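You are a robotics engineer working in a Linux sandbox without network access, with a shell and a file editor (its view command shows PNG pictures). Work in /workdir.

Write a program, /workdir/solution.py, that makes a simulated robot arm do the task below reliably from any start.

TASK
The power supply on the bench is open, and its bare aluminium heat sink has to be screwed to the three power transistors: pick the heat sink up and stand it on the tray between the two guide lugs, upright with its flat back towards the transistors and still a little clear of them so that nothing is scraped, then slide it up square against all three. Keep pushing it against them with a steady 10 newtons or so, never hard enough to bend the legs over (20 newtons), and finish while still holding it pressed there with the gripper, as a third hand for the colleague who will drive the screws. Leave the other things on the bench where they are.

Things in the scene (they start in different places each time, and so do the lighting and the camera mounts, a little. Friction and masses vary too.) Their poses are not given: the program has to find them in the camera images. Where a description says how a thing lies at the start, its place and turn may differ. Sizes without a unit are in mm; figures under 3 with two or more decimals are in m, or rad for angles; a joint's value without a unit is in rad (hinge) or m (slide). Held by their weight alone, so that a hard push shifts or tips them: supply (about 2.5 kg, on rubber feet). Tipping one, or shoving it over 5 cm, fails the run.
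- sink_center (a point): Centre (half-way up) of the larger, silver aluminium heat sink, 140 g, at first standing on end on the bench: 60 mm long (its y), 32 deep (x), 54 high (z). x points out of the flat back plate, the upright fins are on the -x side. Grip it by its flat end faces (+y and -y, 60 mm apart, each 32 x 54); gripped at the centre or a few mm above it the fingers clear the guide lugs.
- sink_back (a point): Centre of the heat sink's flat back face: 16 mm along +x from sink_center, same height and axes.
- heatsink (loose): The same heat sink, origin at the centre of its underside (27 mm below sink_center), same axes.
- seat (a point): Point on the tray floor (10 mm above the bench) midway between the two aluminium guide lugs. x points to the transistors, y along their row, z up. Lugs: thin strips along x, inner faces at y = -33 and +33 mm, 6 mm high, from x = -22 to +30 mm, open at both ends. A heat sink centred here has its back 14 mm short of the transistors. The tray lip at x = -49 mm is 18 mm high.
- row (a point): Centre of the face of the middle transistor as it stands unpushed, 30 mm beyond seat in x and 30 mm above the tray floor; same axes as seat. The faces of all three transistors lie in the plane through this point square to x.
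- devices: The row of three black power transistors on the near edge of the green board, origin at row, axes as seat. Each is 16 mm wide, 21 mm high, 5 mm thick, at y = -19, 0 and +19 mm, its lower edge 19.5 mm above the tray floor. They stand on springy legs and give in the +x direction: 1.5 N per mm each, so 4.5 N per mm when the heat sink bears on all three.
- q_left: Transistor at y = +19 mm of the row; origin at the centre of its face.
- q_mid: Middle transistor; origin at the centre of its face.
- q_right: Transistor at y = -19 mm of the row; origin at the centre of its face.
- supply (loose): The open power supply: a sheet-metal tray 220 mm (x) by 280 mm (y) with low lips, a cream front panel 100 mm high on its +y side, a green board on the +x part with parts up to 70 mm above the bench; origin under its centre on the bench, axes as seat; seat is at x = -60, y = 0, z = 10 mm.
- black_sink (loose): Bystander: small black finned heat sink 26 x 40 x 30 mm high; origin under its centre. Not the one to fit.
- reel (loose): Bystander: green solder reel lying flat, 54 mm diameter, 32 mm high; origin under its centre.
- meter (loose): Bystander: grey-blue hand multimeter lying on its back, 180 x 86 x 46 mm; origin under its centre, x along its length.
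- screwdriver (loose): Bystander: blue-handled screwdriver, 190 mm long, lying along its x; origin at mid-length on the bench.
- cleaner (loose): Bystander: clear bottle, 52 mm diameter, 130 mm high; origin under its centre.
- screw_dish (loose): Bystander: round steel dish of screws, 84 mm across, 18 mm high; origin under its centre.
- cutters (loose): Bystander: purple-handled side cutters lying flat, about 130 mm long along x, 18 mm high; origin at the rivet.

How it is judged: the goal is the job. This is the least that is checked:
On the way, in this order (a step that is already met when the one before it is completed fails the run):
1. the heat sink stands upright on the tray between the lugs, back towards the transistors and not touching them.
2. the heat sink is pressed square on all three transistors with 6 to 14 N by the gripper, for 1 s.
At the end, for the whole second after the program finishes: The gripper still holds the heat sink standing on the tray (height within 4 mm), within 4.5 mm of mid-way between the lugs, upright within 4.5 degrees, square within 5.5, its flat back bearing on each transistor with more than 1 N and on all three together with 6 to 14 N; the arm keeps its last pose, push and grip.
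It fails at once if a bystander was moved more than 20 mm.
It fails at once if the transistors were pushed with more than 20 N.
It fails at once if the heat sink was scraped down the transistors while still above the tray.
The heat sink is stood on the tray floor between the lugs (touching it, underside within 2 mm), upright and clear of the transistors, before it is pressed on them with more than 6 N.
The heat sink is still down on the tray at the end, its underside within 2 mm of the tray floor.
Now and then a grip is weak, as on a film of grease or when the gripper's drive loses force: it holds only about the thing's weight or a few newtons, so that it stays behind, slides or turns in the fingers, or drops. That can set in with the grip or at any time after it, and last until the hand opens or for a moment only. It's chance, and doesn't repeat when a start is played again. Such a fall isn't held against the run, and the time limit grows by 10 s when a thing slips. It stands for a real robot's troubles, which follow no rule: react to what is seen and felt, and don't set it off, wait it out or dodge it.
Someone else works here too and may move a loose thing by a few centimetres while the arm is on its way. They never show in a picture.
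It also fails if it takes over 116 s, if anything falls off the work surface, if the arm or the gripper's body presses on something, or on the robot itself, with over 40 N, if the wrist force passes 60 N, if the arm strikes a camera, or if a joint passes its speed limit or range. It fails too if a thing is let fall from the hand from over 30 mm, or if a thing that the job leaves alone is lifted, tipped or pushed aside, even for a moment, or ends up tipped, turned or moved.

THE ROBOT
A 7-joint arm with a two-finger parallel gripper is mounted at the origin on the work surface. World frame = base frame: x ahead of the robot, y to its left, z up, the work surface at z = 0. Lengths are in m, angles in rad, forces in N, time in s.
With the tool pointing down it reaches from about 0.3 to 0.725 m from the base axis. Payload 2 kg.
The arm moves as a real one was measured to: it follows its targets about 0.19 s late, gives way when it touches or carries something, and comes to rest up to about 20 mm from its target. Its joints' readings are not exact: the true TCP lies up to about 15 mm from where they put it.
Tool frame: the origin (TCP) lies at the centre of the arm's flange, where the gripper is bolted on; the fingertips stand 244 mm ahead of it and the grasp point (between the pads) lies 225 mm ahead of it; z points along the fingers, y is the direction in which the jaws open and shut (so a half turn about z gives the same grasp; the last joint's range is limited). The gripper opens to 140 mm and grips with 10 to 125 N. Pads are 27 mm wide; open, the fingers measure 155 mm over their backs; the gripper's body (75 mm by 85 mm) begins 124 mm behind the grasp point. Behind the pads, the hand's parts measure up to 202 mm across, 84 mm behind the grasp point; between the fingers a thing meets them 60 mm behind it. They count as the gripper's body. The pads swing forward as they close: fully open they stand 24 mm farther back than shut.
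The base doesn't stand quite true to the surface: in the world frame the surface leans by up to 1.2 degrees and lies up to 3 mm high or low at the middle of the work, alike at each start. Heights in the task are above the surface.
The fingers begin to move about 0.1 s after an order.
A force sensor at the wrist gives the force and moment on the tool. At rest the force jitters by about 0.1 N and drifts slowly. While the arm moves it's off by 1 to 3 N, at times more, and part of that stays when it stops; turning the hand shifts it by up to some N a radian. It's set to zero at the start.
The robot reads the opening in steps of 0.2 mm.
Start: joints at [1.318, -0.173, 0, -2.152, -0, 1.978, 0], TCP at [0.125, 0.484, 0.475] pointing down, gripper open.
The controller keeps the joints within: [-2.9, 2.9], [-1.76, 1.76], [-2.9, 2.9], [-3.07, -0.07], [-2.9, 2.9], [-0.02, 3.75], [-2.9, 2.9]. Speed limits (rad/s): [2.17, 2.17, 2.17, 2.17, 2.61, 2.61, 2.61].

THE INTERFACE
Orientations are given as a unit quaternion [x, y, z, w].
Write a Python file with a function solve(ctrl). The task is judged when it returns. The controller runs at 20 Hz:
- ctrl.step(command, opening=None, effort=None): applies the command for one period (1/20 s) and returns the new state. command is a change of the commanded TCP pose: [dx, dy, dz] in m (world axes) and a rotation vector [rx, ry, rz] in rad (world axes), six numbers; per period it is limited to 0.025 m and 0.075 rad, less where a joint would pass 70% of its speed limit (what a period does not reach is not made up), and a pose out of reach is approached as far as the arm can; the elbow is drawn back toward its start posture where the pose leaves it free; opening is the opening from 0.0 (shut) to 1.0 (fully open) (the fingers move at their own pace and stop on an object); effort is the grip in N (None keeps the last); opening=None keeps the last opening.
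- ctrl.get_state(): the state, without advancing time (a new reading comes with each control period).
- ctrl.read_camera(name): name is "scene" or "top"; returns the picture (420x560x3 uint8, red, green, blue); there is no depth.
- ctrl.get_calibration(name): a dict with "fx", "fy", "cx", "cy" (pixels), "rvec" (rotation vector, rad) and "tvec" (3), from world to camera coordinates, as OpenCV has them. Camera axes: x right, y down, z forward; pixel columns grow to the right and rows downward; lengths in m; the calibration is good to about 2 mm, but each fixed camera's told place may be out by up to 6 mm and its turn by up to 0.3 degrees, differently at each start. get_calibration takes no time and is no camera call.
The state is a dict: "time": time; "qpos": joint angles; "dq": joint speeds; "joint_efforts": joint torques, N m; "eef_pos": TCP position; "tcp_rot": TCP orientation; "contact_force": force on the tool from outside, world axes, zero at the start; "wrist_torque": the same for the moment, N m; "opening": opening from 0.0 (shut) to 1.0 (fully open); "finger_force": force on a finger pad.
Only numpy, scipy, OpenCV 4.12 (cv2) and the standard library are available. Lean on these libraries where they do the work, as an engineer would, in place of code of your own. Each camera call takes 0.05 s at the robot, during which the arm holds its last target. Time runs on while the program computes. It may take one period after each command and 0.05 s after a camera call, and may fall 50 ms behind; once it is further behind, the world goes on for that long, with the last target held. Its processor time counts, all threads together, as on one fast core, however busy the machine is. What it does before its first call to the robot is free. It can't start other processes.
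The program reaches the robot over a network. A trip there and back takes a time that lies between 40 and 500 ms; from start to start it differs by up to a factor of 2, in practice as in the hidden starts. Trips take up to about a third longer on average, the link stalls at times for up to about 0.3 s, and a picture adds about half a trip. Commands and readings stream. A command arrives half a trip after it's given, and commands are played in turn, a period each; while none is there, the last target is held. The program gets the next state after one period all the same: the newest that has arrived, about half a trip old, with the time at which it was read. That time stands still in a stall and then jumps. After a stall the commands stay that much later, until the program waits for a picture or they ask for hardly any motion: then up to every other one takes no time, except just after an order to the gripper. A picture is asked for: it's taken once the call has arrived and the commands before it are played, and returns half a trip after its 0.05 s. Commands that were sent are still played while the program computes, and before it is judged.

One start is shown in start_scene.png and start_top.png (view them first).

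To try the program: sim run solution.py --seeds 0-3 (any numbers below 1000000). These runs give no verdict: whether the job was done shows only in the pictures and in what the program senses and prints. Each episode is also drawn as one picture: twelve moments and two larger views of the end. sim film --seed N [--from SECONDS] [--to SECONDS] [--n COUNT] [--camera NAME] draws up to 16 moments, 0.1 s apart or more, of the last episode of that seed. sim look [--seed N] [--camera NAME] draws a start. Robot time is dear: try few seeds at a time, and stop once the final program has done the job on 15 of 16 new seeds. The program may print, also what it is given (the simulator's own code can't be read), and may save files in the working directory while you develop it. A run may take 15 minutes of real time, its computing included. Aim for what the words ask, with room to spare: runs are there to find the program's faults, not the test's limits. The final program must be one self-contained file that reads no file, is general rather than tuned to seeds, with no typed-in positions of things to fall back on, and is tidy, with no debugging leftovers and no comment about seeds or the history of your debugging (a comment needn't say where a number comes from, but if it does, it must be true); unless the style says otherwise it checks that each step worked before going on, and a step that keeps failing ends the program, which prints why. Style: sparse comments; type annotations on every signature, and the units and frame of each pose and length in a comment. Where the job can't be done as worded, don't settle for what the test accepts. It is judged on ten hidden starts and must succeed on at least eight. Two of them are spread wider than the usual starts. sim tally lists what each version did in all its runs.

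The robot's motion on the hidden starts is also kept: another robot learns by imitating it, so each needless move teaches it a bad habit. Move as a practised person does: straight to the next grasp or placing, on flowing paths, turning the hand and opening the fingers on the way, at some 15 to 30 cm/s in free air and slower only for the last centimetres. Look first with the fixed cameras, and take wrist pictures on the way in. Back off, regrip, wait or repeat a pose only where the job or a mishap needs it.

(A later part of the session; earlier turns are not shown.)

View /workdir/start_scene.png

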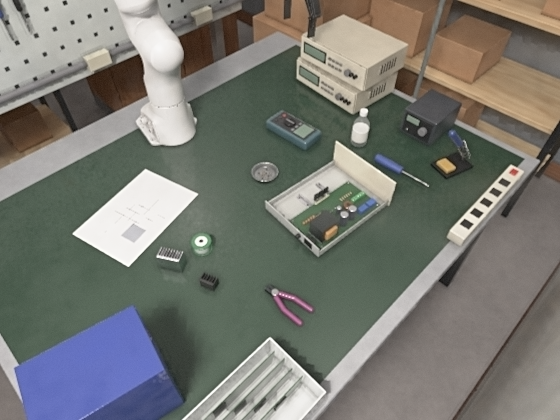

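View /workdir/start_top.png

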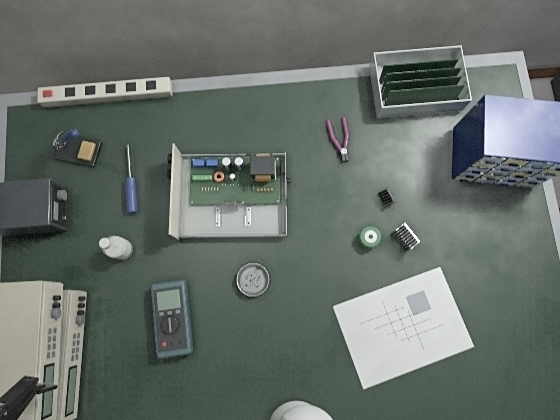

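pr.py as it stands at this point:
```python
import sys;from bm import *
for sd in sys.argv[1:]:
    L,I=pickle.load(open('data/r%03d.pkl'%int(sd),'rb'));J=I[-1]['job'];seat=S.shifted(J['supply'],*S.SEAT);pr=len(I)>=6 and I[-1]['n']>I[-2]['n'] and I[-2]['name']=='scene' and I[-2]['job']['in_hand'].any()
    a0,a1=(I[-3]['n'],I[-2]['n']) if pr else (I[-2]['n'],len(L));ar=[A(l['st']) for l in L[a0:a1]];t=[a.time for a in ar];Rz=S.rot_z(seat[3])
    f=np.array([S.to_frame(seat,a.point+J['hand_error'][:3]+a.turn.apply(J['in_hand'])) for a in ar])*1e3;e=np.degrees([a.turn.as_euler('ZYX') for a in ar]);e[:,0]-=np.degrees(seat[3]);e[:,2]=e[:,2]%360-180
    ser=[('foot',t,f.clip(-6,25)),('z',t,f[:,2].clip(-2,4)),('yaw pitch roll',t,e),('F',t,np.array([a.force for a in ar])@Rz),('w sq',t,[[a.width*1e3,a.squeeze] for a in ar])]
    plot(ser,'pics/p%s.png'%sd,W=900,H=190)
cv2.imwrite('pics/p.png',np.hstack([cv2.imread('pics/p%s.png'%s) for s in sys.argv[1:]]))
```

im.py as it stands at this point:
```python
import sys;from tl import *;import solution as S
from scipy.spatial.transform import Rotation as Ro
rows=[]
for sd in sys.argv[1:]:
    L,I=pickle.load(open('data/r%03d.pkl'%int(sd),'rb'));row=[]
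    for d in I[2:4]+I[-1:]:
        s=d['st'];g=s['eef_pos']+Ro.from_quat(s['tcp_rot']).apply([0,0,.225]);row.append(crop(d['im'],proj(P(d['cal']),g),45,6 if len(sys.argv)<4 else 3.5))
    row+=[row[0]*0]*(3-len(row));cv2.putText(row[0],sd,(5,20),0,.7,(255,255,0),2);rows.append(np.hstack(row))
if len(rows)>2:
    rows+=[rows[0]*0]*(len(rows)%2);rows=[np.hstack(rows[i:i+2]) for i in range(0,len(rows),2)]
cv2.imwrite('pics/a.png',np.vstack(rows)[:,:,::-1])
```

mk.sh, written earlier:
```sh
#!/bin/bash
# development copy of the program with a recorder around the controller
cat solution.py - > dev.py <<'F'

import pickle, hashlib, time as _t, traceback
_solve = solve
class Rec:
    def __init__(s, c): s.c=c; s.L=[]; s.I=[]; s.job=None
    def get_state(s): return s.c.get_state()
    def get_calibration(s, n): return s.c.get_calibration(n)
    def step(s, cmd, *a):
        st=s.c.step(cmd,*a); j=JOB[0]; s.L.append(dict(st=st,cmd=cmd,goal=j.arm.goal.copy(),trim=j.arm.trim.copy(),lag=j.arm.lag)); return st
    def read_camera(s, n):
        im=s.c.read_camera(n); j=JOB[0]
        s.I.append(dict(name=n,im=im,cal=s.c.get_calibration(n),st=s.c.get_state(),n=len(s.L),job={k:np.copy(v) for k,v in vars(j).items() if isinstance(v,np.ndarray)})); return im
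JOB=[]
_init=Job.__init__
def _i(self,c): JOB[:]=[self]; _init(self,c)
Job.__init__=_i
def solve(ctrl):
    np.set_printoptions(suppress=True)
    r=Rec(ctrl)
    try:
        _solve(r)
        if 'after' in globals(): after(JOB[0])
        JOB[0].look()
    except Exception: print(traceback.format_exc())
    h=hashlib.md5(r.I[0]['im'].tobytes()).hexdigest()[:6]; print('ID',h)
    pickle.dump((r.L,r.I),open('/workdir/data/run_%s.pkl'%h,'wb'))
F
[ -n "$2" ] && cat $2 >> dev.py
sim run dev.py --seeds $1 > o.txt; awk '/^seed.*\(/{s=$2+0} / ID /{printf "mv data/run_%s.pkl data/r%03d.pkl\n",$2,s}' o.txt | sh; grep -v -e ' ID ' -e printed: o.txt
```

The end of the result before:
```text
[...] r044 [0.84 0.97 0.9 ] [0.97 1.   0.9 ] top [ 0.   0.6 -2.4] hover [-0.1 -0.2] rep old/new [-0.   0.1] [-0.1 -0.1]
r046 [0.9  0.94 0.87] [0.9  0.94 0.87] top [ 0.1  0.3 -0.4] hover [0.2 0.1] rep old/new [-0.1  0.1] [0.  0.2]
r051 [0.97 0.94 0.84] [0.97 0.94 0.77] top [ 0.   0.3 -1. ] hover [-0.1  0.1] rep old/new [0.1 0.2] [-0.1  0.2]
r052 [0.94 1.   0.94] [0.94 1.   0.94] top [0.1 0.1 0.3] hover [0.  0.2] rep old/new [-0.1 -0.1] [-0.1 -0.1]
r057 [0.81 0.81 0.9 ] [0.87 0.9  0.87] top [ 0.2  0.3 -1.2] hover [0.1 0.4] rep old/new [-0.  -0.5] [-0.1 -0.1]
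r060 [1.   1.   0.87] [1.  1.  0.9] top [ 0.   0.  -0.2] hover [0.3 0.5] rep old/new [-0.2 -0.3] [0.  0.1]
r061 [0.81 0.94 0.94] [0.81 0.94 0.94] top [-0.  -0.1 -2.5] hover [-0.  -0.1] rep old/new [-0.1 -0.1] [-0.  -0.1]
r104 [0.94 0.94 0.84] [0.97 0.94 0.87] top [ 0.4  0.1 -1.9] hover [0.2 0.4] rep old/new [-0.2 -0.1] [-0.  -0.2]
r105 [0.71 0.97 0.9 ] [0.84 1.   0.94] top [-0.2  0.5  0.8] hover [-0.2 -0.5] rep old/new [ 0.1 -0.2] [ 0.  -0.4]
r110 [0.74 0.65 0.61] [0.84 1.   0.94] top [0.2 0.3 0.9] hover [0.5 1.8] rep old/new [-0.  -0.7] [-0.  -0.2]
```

```bash
cd /workdir && python -m pyflakes solution.py; awk 'length>100' solution.py; sim run solution.py --seeds 120-125 | grep -v drawn
```

```text
seed 120: ran (23.82 s, 0.19 s of it while the program computed)
  peaks (forces smoothed over 0.04 s; joint_speed as a share of its limit): {'wrist_N': 11.03, 'joint_speed': 0.47}
  printed:
    Holding the heat sink against the transistors with 9.9 N, at x 15.8, y 1.8, z 0.3 mm in the seat frame.
seed 121: ran (22.54 s, 0.22 s of it while the program computed)
  peaks (forces smoothed over 0.04 s; joint_speed as a share of its limit): {'wrist_N': 11.47, 'joint_speed': 0.22}; upsets: ['heatsink was moved 15 mm at 5.3 s']
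  printed:
    Holding the heat sink against the transistors with 10.1 N, at x 17.6, y -1.3, z 0.1 mm in the seat frame.
seed 122: ran (25.68 s, 0.23 s of it while the program computed)
  peaks (forces smoothed over 0.04 s; joint_speed as a share of its limit): {'wrist_N': 11.24, 'joint_speed': 0.31}; upsets: ['heatsink was moved 25 mm at 5.8 s']
  printed:
    Holding the heat sink against the transistors with 10.3 N, at x 17.6, y 2.0, z 0.6 mm in the seat frame.
seed 123: ran (24.72 s, 0.3 s of it while the program computed)
  peaks (forces smoothed over 0.04 s; joint_speed as a share of its limit): {'wrist_N': 10.88, 'joint_speed': 0.27}; upsets: ['heatsink was moved 18 mm at 5.0 s']
  printed:
    Holding the heat sink against the transistors with 10.2 N, at x 18.6, y -0.8, z 0.6 mm in the seat frame.
seed 124: ran (23.0 s, 0.48 s of it while the program computed)
  peaks (forces smoothed over 0.04 s; joint_speed as a share of its limit): {'wrist_N': 11.91, 'joint_speed': 0.2}
  printed:
    Holding the heat sink against the transistors with 10.3 N, at x 20.5, y -0.6, z -0.4 mm in the seat frame.
seed 125: ran (25.74 s, 0.33 s of it while the program computed)
  peaks (forces smoothed over 0.04 s; joint_speed as a share of its limit): {'wrist_N': 10.83, 'joint_speed': 0.23}; upsets: ['heatsink was moved 32 mm at 6.4 s']
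  printed:
    Holding the heat sink against the transistors with 10.1 N, at x 16.6, y 1.1, z 0.4 mm in the seat frame.
6 run
```

```bash
cd /workdir && sim run solution.py --seeds 126-130 | grep -v drawn
```

```text
seed 126: ran (24.3 s, 0.21 s of it while the program computed)
  peaks (forces smoothed over 0.04 s; joint_speed as a share of its limit): {'wrist_N': 10.91, 'joint_speed': 0.55}; upsets: ['heatsink was moved 18 mm at 5.6 s']
  printed:
    Holding the heat sink against the transistors with 10.3 N, at x 16.2, y -0.9, z 0.7 mm in the seat frame.
seed 127: ran (21.69 s, 0.43 s of it while the program computed)
  peaks (forces smoothed over 0.04 s; joint_speed as a share of its limit): {'wrist_N': 11.27, 'joint_speed': 0.2}
  printed:
    Holding the heat sink against the transistors with 10.1 N, at x 16.5, y -1.0, z 0.2 mm in the seat frame.
seed 128: ran (23.7 s, 0.46 s of it while the program computed)
  peaks (forces smoothed over 0.04 s; joint_speed as a share of its limit): {'wrist_N': 10.7, 'joint_speed': 0.62}
  printed:
    Holding the heat sink against the transistors with 10.3 N, at x 15.0, y 0.3, z 1.1 mm in the seat frame.
seed 129: ran (32.15 s, 0.15 s of it while the program computed)
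  peaks (forces smoothed over 0.04 s; joint_speed as a share of its limit): {'wrist_N': 12.28, 'joint_speed': 0.32}
  printed:
    The heat sink is not firmly held; gripping it again on the tray.
    Holding the heat sink against the transistors with 9.7 N, at x 23.5, y -1.5, z 0.4 mm in the seat frame.
seed 130: ran (29.71 s, 0.4 s of it while the program computed)
  peaks (forces smoothed over 0.04 s; joint_speed as a share of its limit): {'wrist_N': 11.14, 'joint_speed': 0.37}; upsets: ['heatsink was moved 34 mm at 5.6 s']
  printed:
    Mishap: the grip went weak, so the heat sink was put back.
    Holding the heat sink against the transistors with 10.2 N, at x 19.0, y -0.5, z -0.2 mm in the seat frame.
5 run
```

```bash
cd /workdir && sim film --seed 129 --from 14 --to 32 --n 16 --camera scene; ls -t pics | head -8; python -c "
import cv2,glob,os
f=max(glob.glob('pics/part_*_129.png'),key=os.path.getmtime);print(cv2.imread(f).shape)"
```

```text
picture: /workdir/pics/part_2_129.png
part_2_129.png
film_127_130.png
film_127_129.png
film_127_128.png
film_127_127.png
film_127_126.png
film_122_125.png
film_122_124.png
(900, 1200, 3)
```

View /workdir/pics/part_2_129.png

```bash
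cd /workdir && python -c "
import cv2,numpy as np
r=[]
for f in ['film_122_124','film_127_127','film_127_129','film_127_130']:
    im=cv2.imread('pics/%s.png'%f)[675:,600:];r.append(cv2.resize(im[150:330,230:430],None,fx=4,fy=4,interpolation=cv2.INTER_CUBIC))
cv2.imwrite('pics/a.png',np.vstack([np.hstack(r[:2]),np.hstack(r[2:])]))"
```

View /workdir/pics/a.png

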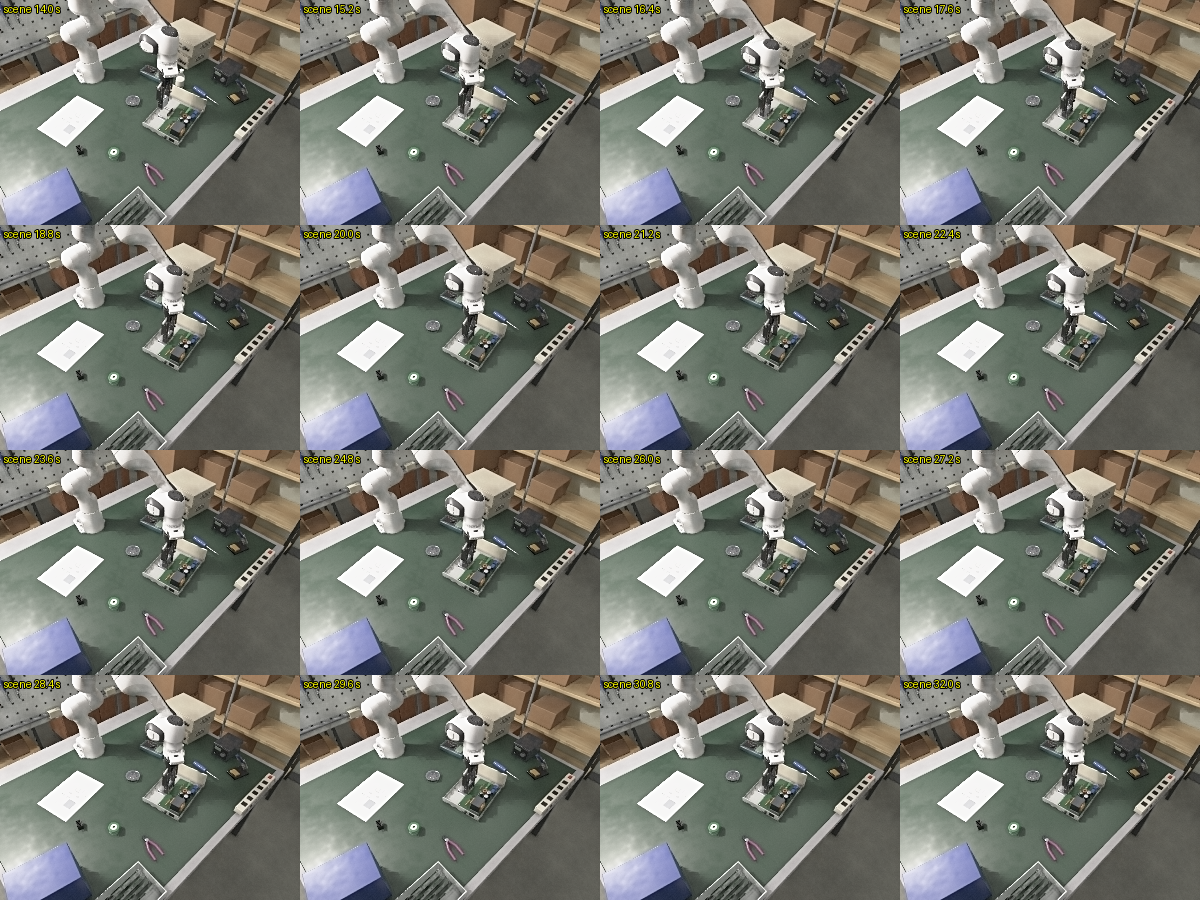

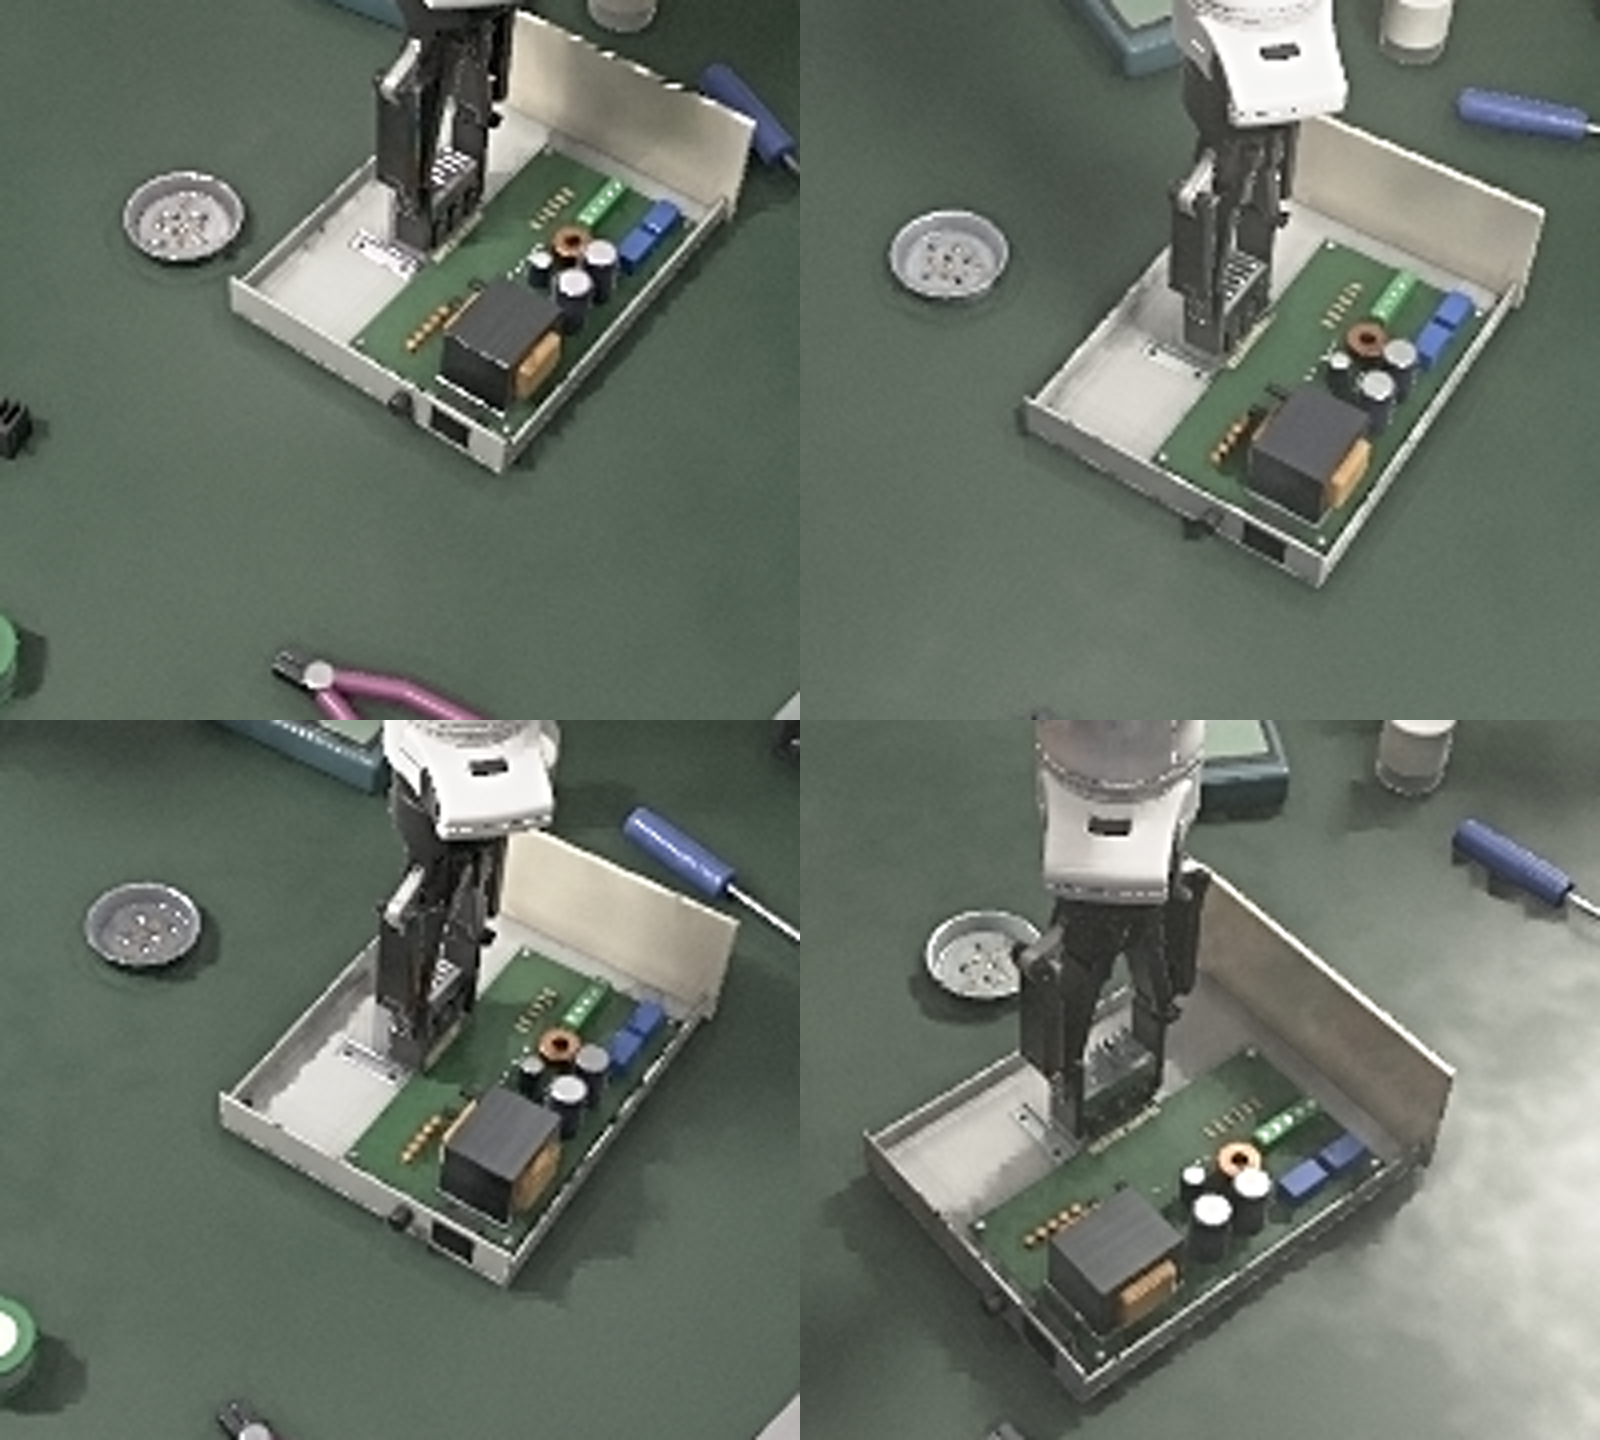

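```bash
cd /workdir && SRC=dbg_solution.py ./mk.sh 129 && python pr.py 129 && python im.py 129
```

```text
seed 129: ran (23.3 s, 0.42 s of it while the program computed)
  peaks (forces smoothed over 0.04 s; joint_speed as a share of its limit): {'wrist_N': 11.49, 'joint_speed': 0.32}
    survey 0.9 0.94 [0.6043 0.1132 0.     0.1967] [ 0.4416 -0.23    0.     -1.8999] 0.77
      hand 0.5 [ 3.   2.1 -0. ]
    look 6.55 0.6 0.61 [ -2.5   1.9   0.  -15. ] 15.549443701983588
    grip 9.625 [-0.3  0.9 -1.7] 0.058596 58.104631304740906 [-109.     0.1 -180. ]
    hover 13.7333 0.87 [ 0.2 -0.1 -0.  -1.2]
      hand 0.51 [-0.6 -2.2  0. ]
      sink 0.16 -2.7 0.9
    landed 16.4917 [ 0.2 -0.5  0.1] [[-1.8, -0.3, 12.3], [-1.1, -0.5, 6.5], [-0.8, -0.4, 2.1], [0.2, -0.5, 0.1]] [  11.     0.3 -179.4] False
    pressed 21.075 [-10.2   0.7   6.1] 15.8 18.0 [20.1 -0.8  0.4] [ 11.4  -0.5 180. ] 0.058596 57.87372529506683
    The heat sink is held against the transistors.
seed 129 drawn, picture: /workdir/pics/film_128_129.png
1 run
```

```bash
cd /workdir && sim run solution.py --seeds 131-135 | grep -v drawn; python -c "
import cv2,numpy as np,glob
r=[]
for s in [120,121,122,123,125,126,128,131,132,133,134,135]:
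    im=cv2.imread(sorted(glob.glob('pics/film_*_%d.png'%s))[-1])[675:,600:];c=cv2.resize(im[170:320,240:420],None,fx=2.5,fy=2.5,interpolation=cv2.INTER_CUBIC);cv2.putText(c,str(s),(5,22),0,.7,(0,255,255),2);r.append(c)
cv2.imwrite('pics/a.png',np.vstack([np.hstack(r[i:i+4]) for i in (0,4,8)]))"; sim tally | tail -9
```

View /workdir/pics/a.png

```text
seed 131: ran (24.8 s, 0.62 s of it while the program computed)
  peaks (forces smoothed over 0.04 s; joint_speed as a share of its limit): {'wrist_N': 10.73, 'joint_speed': 0.31}
  printed:
    Holding the heat sink against the transistors with 10.4 N, at x 17.5, y -0.4, z 0.4 mm in the seat frame.
seed 132: ran (25.94 s, 0.21 s of it while the program computed)
  peaks (forces smoothed over 0.04 s; joint_speed as a share of its limit): {'wrist_N': 10.89, 'joint_speed': 0.62}
  printed:
    The heat sink came down too high; feeling for the lugs.
    Holding the heat sink against the transistors with 10.1 N, at x 16.9, y -6.1, z 0.8 mm in the seat frame.
seed 133: ran (31.47 s, 0.23 s of it while the program computed)
  peaks (forces smoothed over 0.04 s; joint_speed as a share of its limit): {'wrist_N': 11.15, 'joint_speed': 0.23}; upsets: ['heatsink was moved 21 mm at 5.3 s']
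  printed:
    Mishap: the grip went weak, so the heat sink was put back.
    Holding the heat sink against the transistors with 10.1 N, at x 17.0, y 0.9, z -0.2 mm in the seat frame.
seed 134: ran (21.36 s, 2.62 s of it while the program computed)
  peaks (forces smoothed over 0.04 s; joint_speed as a share of its limit): {'wrist_N': 1.68, 'joint_speed': 0.32}; upsets: ['heatsink was moved 31 mm at 5.8 s']
  printed:
    Mishap: the heat sink is not to be seen where it stood.
    Mishap: no upright heat sink was found.
    Mishap: no upright heat sink was found.
    Mishap: no upright heat sink was found.
    Stopped: too many mishaps.
seed 135: ran (27.09 s, 0.37 s of it while the program computed)
  peaks (forces smoothed over 0.04 s; joint_speed as a share of its limit): {'wrist_N': 10.97, 'joint_speed': 0.4}
  printed:
    Holding the heat sink against the transistors with 10.3 N, at x 16.5, y 1.0, z 0.1 mm in the seat frame.
5 run
version 14, dev.py: 3 runs, on seeds 44,57,60; peak wrist force 17 N, highest fall 0 mm, largest shift of a thing to be left alone 0 mm
version 15, dev.py: 1 runs, on seeds 46; peak wrist force 11 N, highest fall 0 mm, largest shift of a thing to be left alone 0 mm
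version 16, dev.py: 1 runs, on seeds 52; peak wrist force 10 N, highest fall 6 mm, largest shift of a thing to be left alone 0 mm
version 17, dev.py: 3 runs, on seeds 43,51,61; peak wrist force 11 N, highest fall 0 mm, largest shift of a thing to be left alone 0 mm
version 18, solution.py: 4 runs, on seeds 100-103; peak wrist force 12 N, highest fall 0 mm, largest shift of a thing to be left alone 0 mm
version 19, solution.py: 11 runs, on seeds 104-114; peak wrist force 11 N, highest fall 0 mm, largest shift of a thing to be left alone 0 mm
version 20, dev.py: 3 runs, on seeds 104-105,110; peak wrist force 12 N, highest fall 0 mm, largest shift of a thing to be left alone 0 mm
version 21, solution.py as it stands: 16 runs, on seeds 120-135; peak wrist force 12 N, highest fall 0 mm, largest shift of a thing to be left alone 0 mm
version 22, dev.py: 1 runs, on seeds 129; peak wrist force 12 N, highest fall 0 mm, largest shift of a thing to be left alone 0 mm
```

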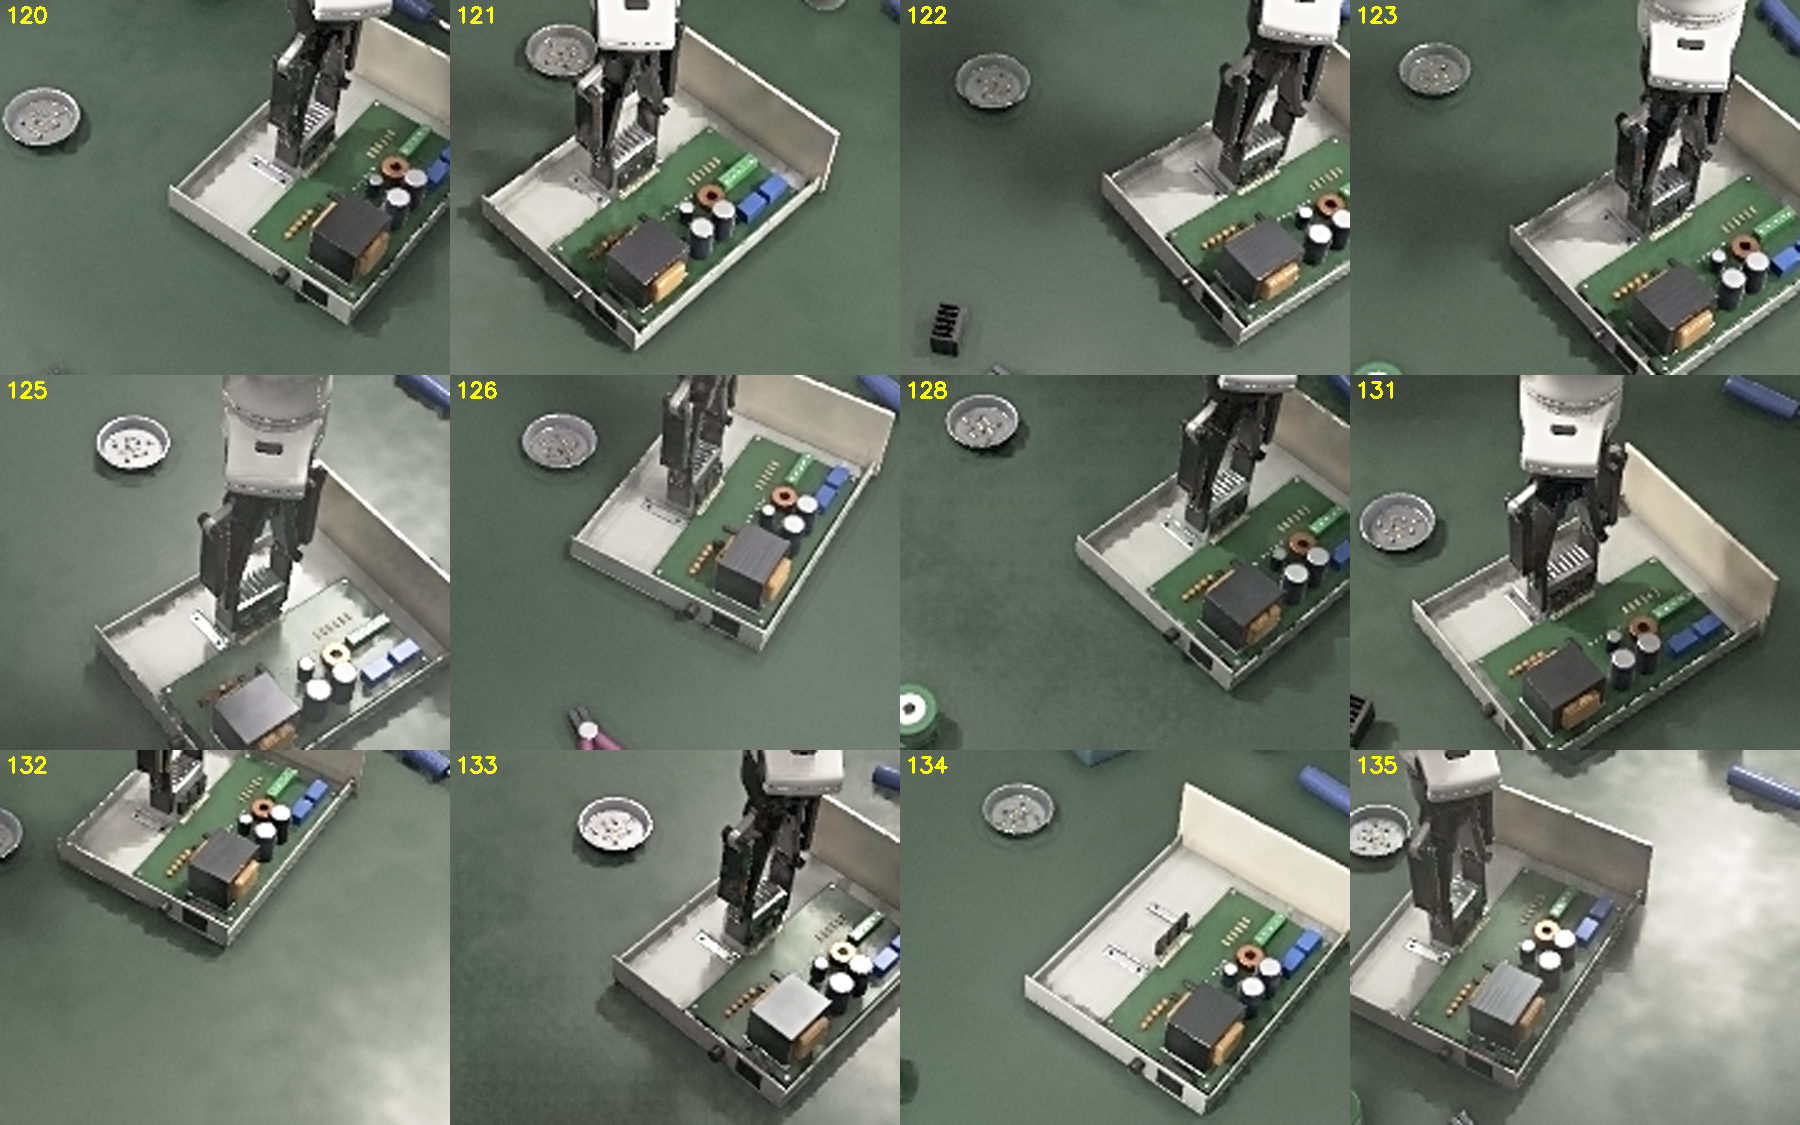

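```bash
cd /workdir && cp pics/$(ls pics | grep 'film_.*_134.png' | tail -1) pics/f134.png; SRC=dbg_solution.py ./mk.sh 132,134 probe.py && python im.py 132 134
```

View /workdir/pics/f134.png

View /workdir/pics/a.png

```text
seed 132: ran (32.17 s, 0.31 s of it while the program computed)
  peaks (forces smoothed over 0.04 s; joint_speed as a share of its limit): {'wrist_N': 10.72, 'joint_speed': 0.62}
    survey 0.9 1.0 [0.4907 0.1492 0.     0.1891] [ 0.6501 -0.1847  0.      2.4085] 0.87
      hand 0.43 [-0.1  1.8  0. ]
    look 6.3917 0.81 0.82 [0.3 0.1 0.  0. ] 13.633404518155228
    grip 9.275 [-1.  -0.7  4.4] 0.058140000000000004 57.59801745414734 [ 138.4    0.1 -180. ]
    hover 13.4 0.94 [-0.2 -0.1  0.   1.5]
      hand 0.44 [ 2.2 -3.8 -0. ]
      sink 0.27 4.0 1.1
    landed 16.5833 [-0.4  0.2  0.3] [[-2.4, 0.9, 11.6], [-1.9, 1.2, 6.7], [-0.8, 0.3, 4.3], [-0.4, 0.2, 0.3]] [ 12.2  -0.2 179.7] False
    pressed 21.025 [-9.9  0.1  5.6] 14.8 14.4 [16.3  0.3  0.7] [ 10.9  -0.9 179.5] 0.058140000000000004 57.87746608257294
    The heat sink is held against the transistors.
      y err: hand -3.4 sink -2.3
    PROBE [[13.4, 0.6, 0.5], [12.6, -5.6, 0.5]] gap 6.2 centre -2.5
seed 134: ran (21.62 s, 2.14 s of it while the program computed)
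  peaks (forces smoothed over 0.04 s; joint_speed as a share of its limit): {'wrist_N': 1.74, 'joint_speed': 0.32}; upsets: ['heatsink was moved 31 mm at 5.8 s']
    survey 0.84 0.97 [ 0.6497  0.0728 -0.      0.135 ] [ 0.2912 -0.3287  0.      1.2167] 0.57
      hand 0.56 [3.4 0.9 0. ]
    look 7.2667 -0.0 0.23 [ -34.1  -18.2    0.  -100. ] 16.018692523707657
    Mishap: the heat sink is not to be seen where it stood.
    survey 0.87 0.97 [ 0.6497  0.0728 -0.      0.1346] [0.6284 0.0387 0.01   3.1384] 0.27
    Mishap: no upright heat sink was found.
    survey 0.87 0.97 [ 0.6498  0.0728 -0.      0.1347] [0.6267 0.0635 0.01   3.2532] 0.26
    Mishap: no upright heat sink was found.
    survey 0.81 0.97 [ 0.6497  0.0728 -0.      0.1351] [0.6284 0.0386 0.01   3.1385] 0.27
    Mishap: no upright heat sink was found.
    Stopped: too many mishaps.
seed 132 drawn, picture: /workdir/pics/film_135_132.png
seed 134 drawn, picture: /workdir/pics/film_135_134.png
2 run
```

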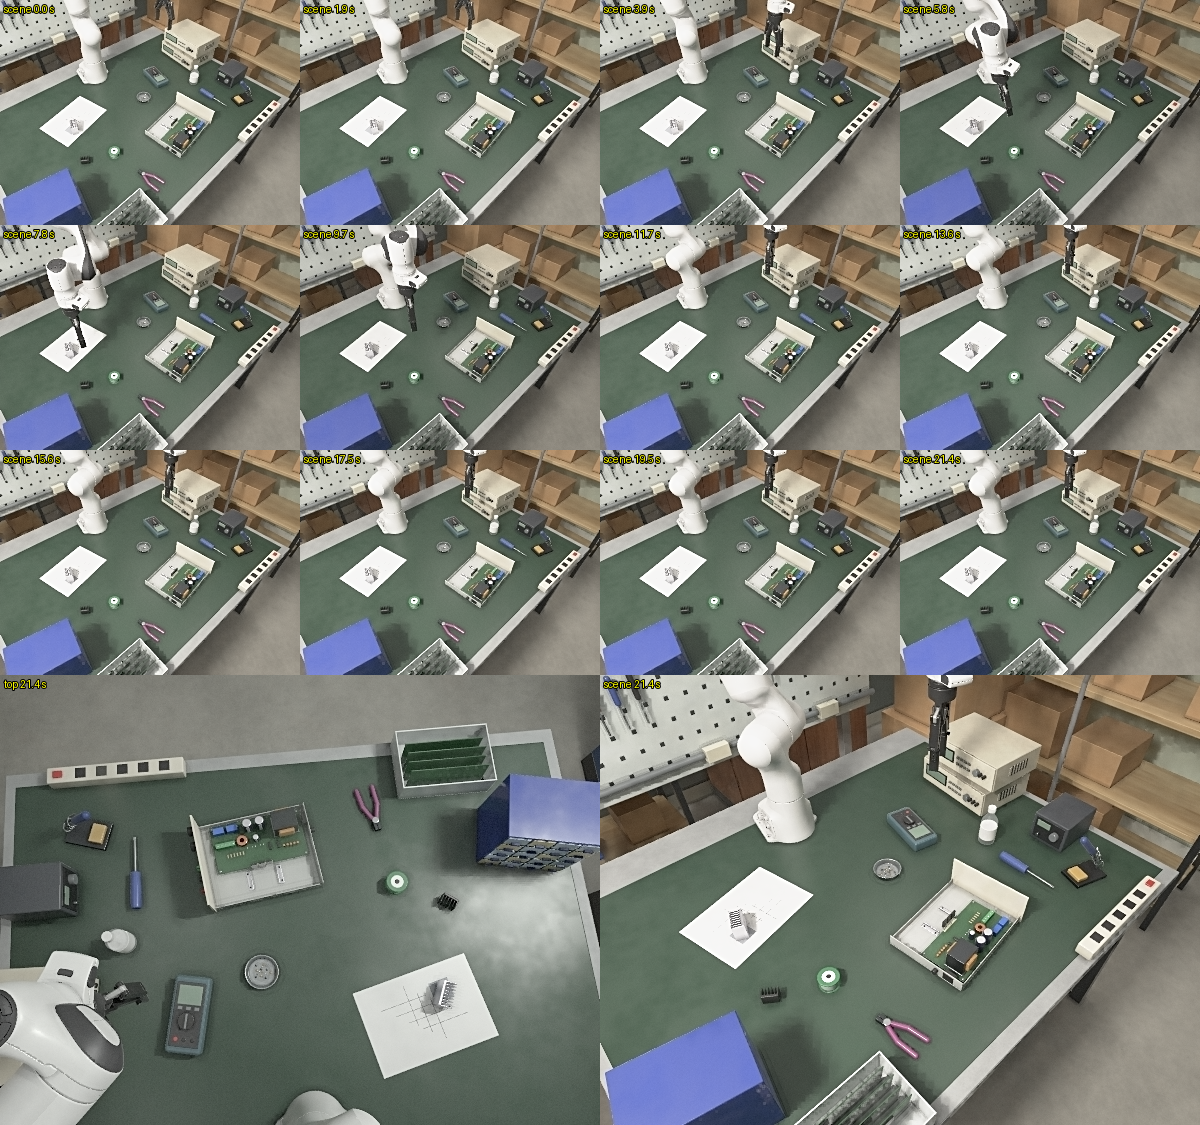

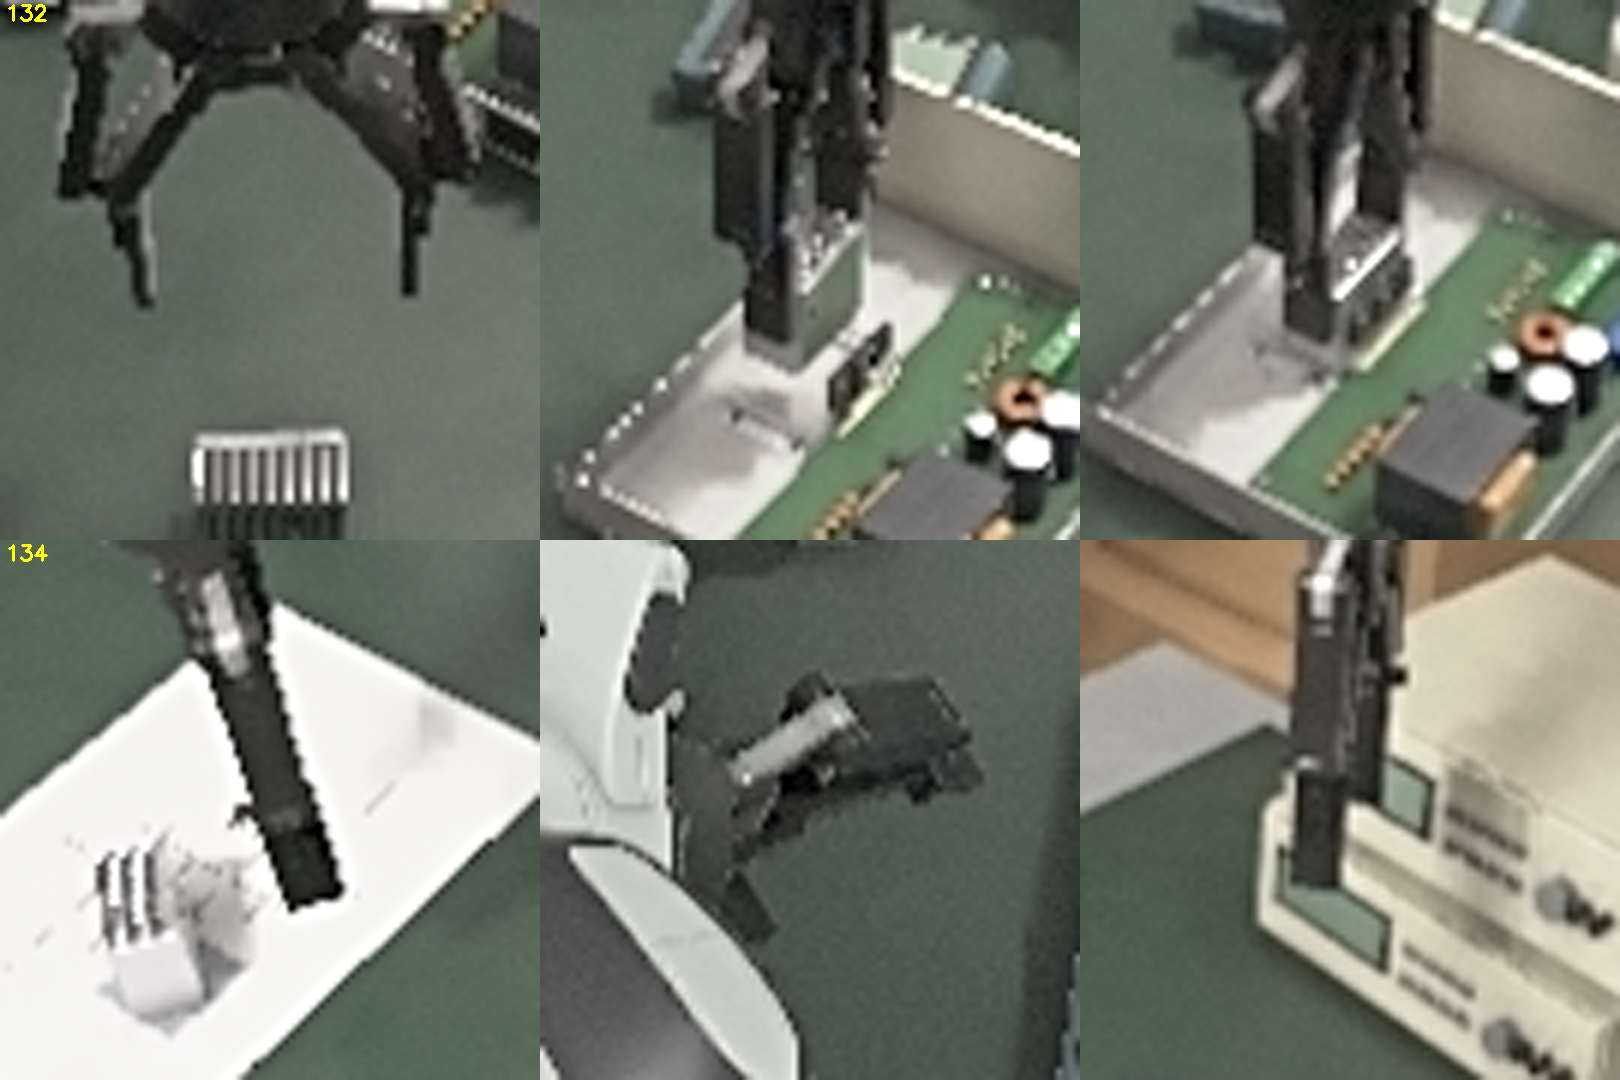

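```bash
cd /workdir && grep -c "DBG\|seed\|open(\|pickle" solution.py; python -m pyflakes solution.py; sim tally | grep "as it stands"
```

```text
0
version 21, solution.py as it stands: 16 runs, on seeds 120-135; peak wrist force 12 N, highest fall 0 mm, largest shift of a thing to be left alone 0 mm
```

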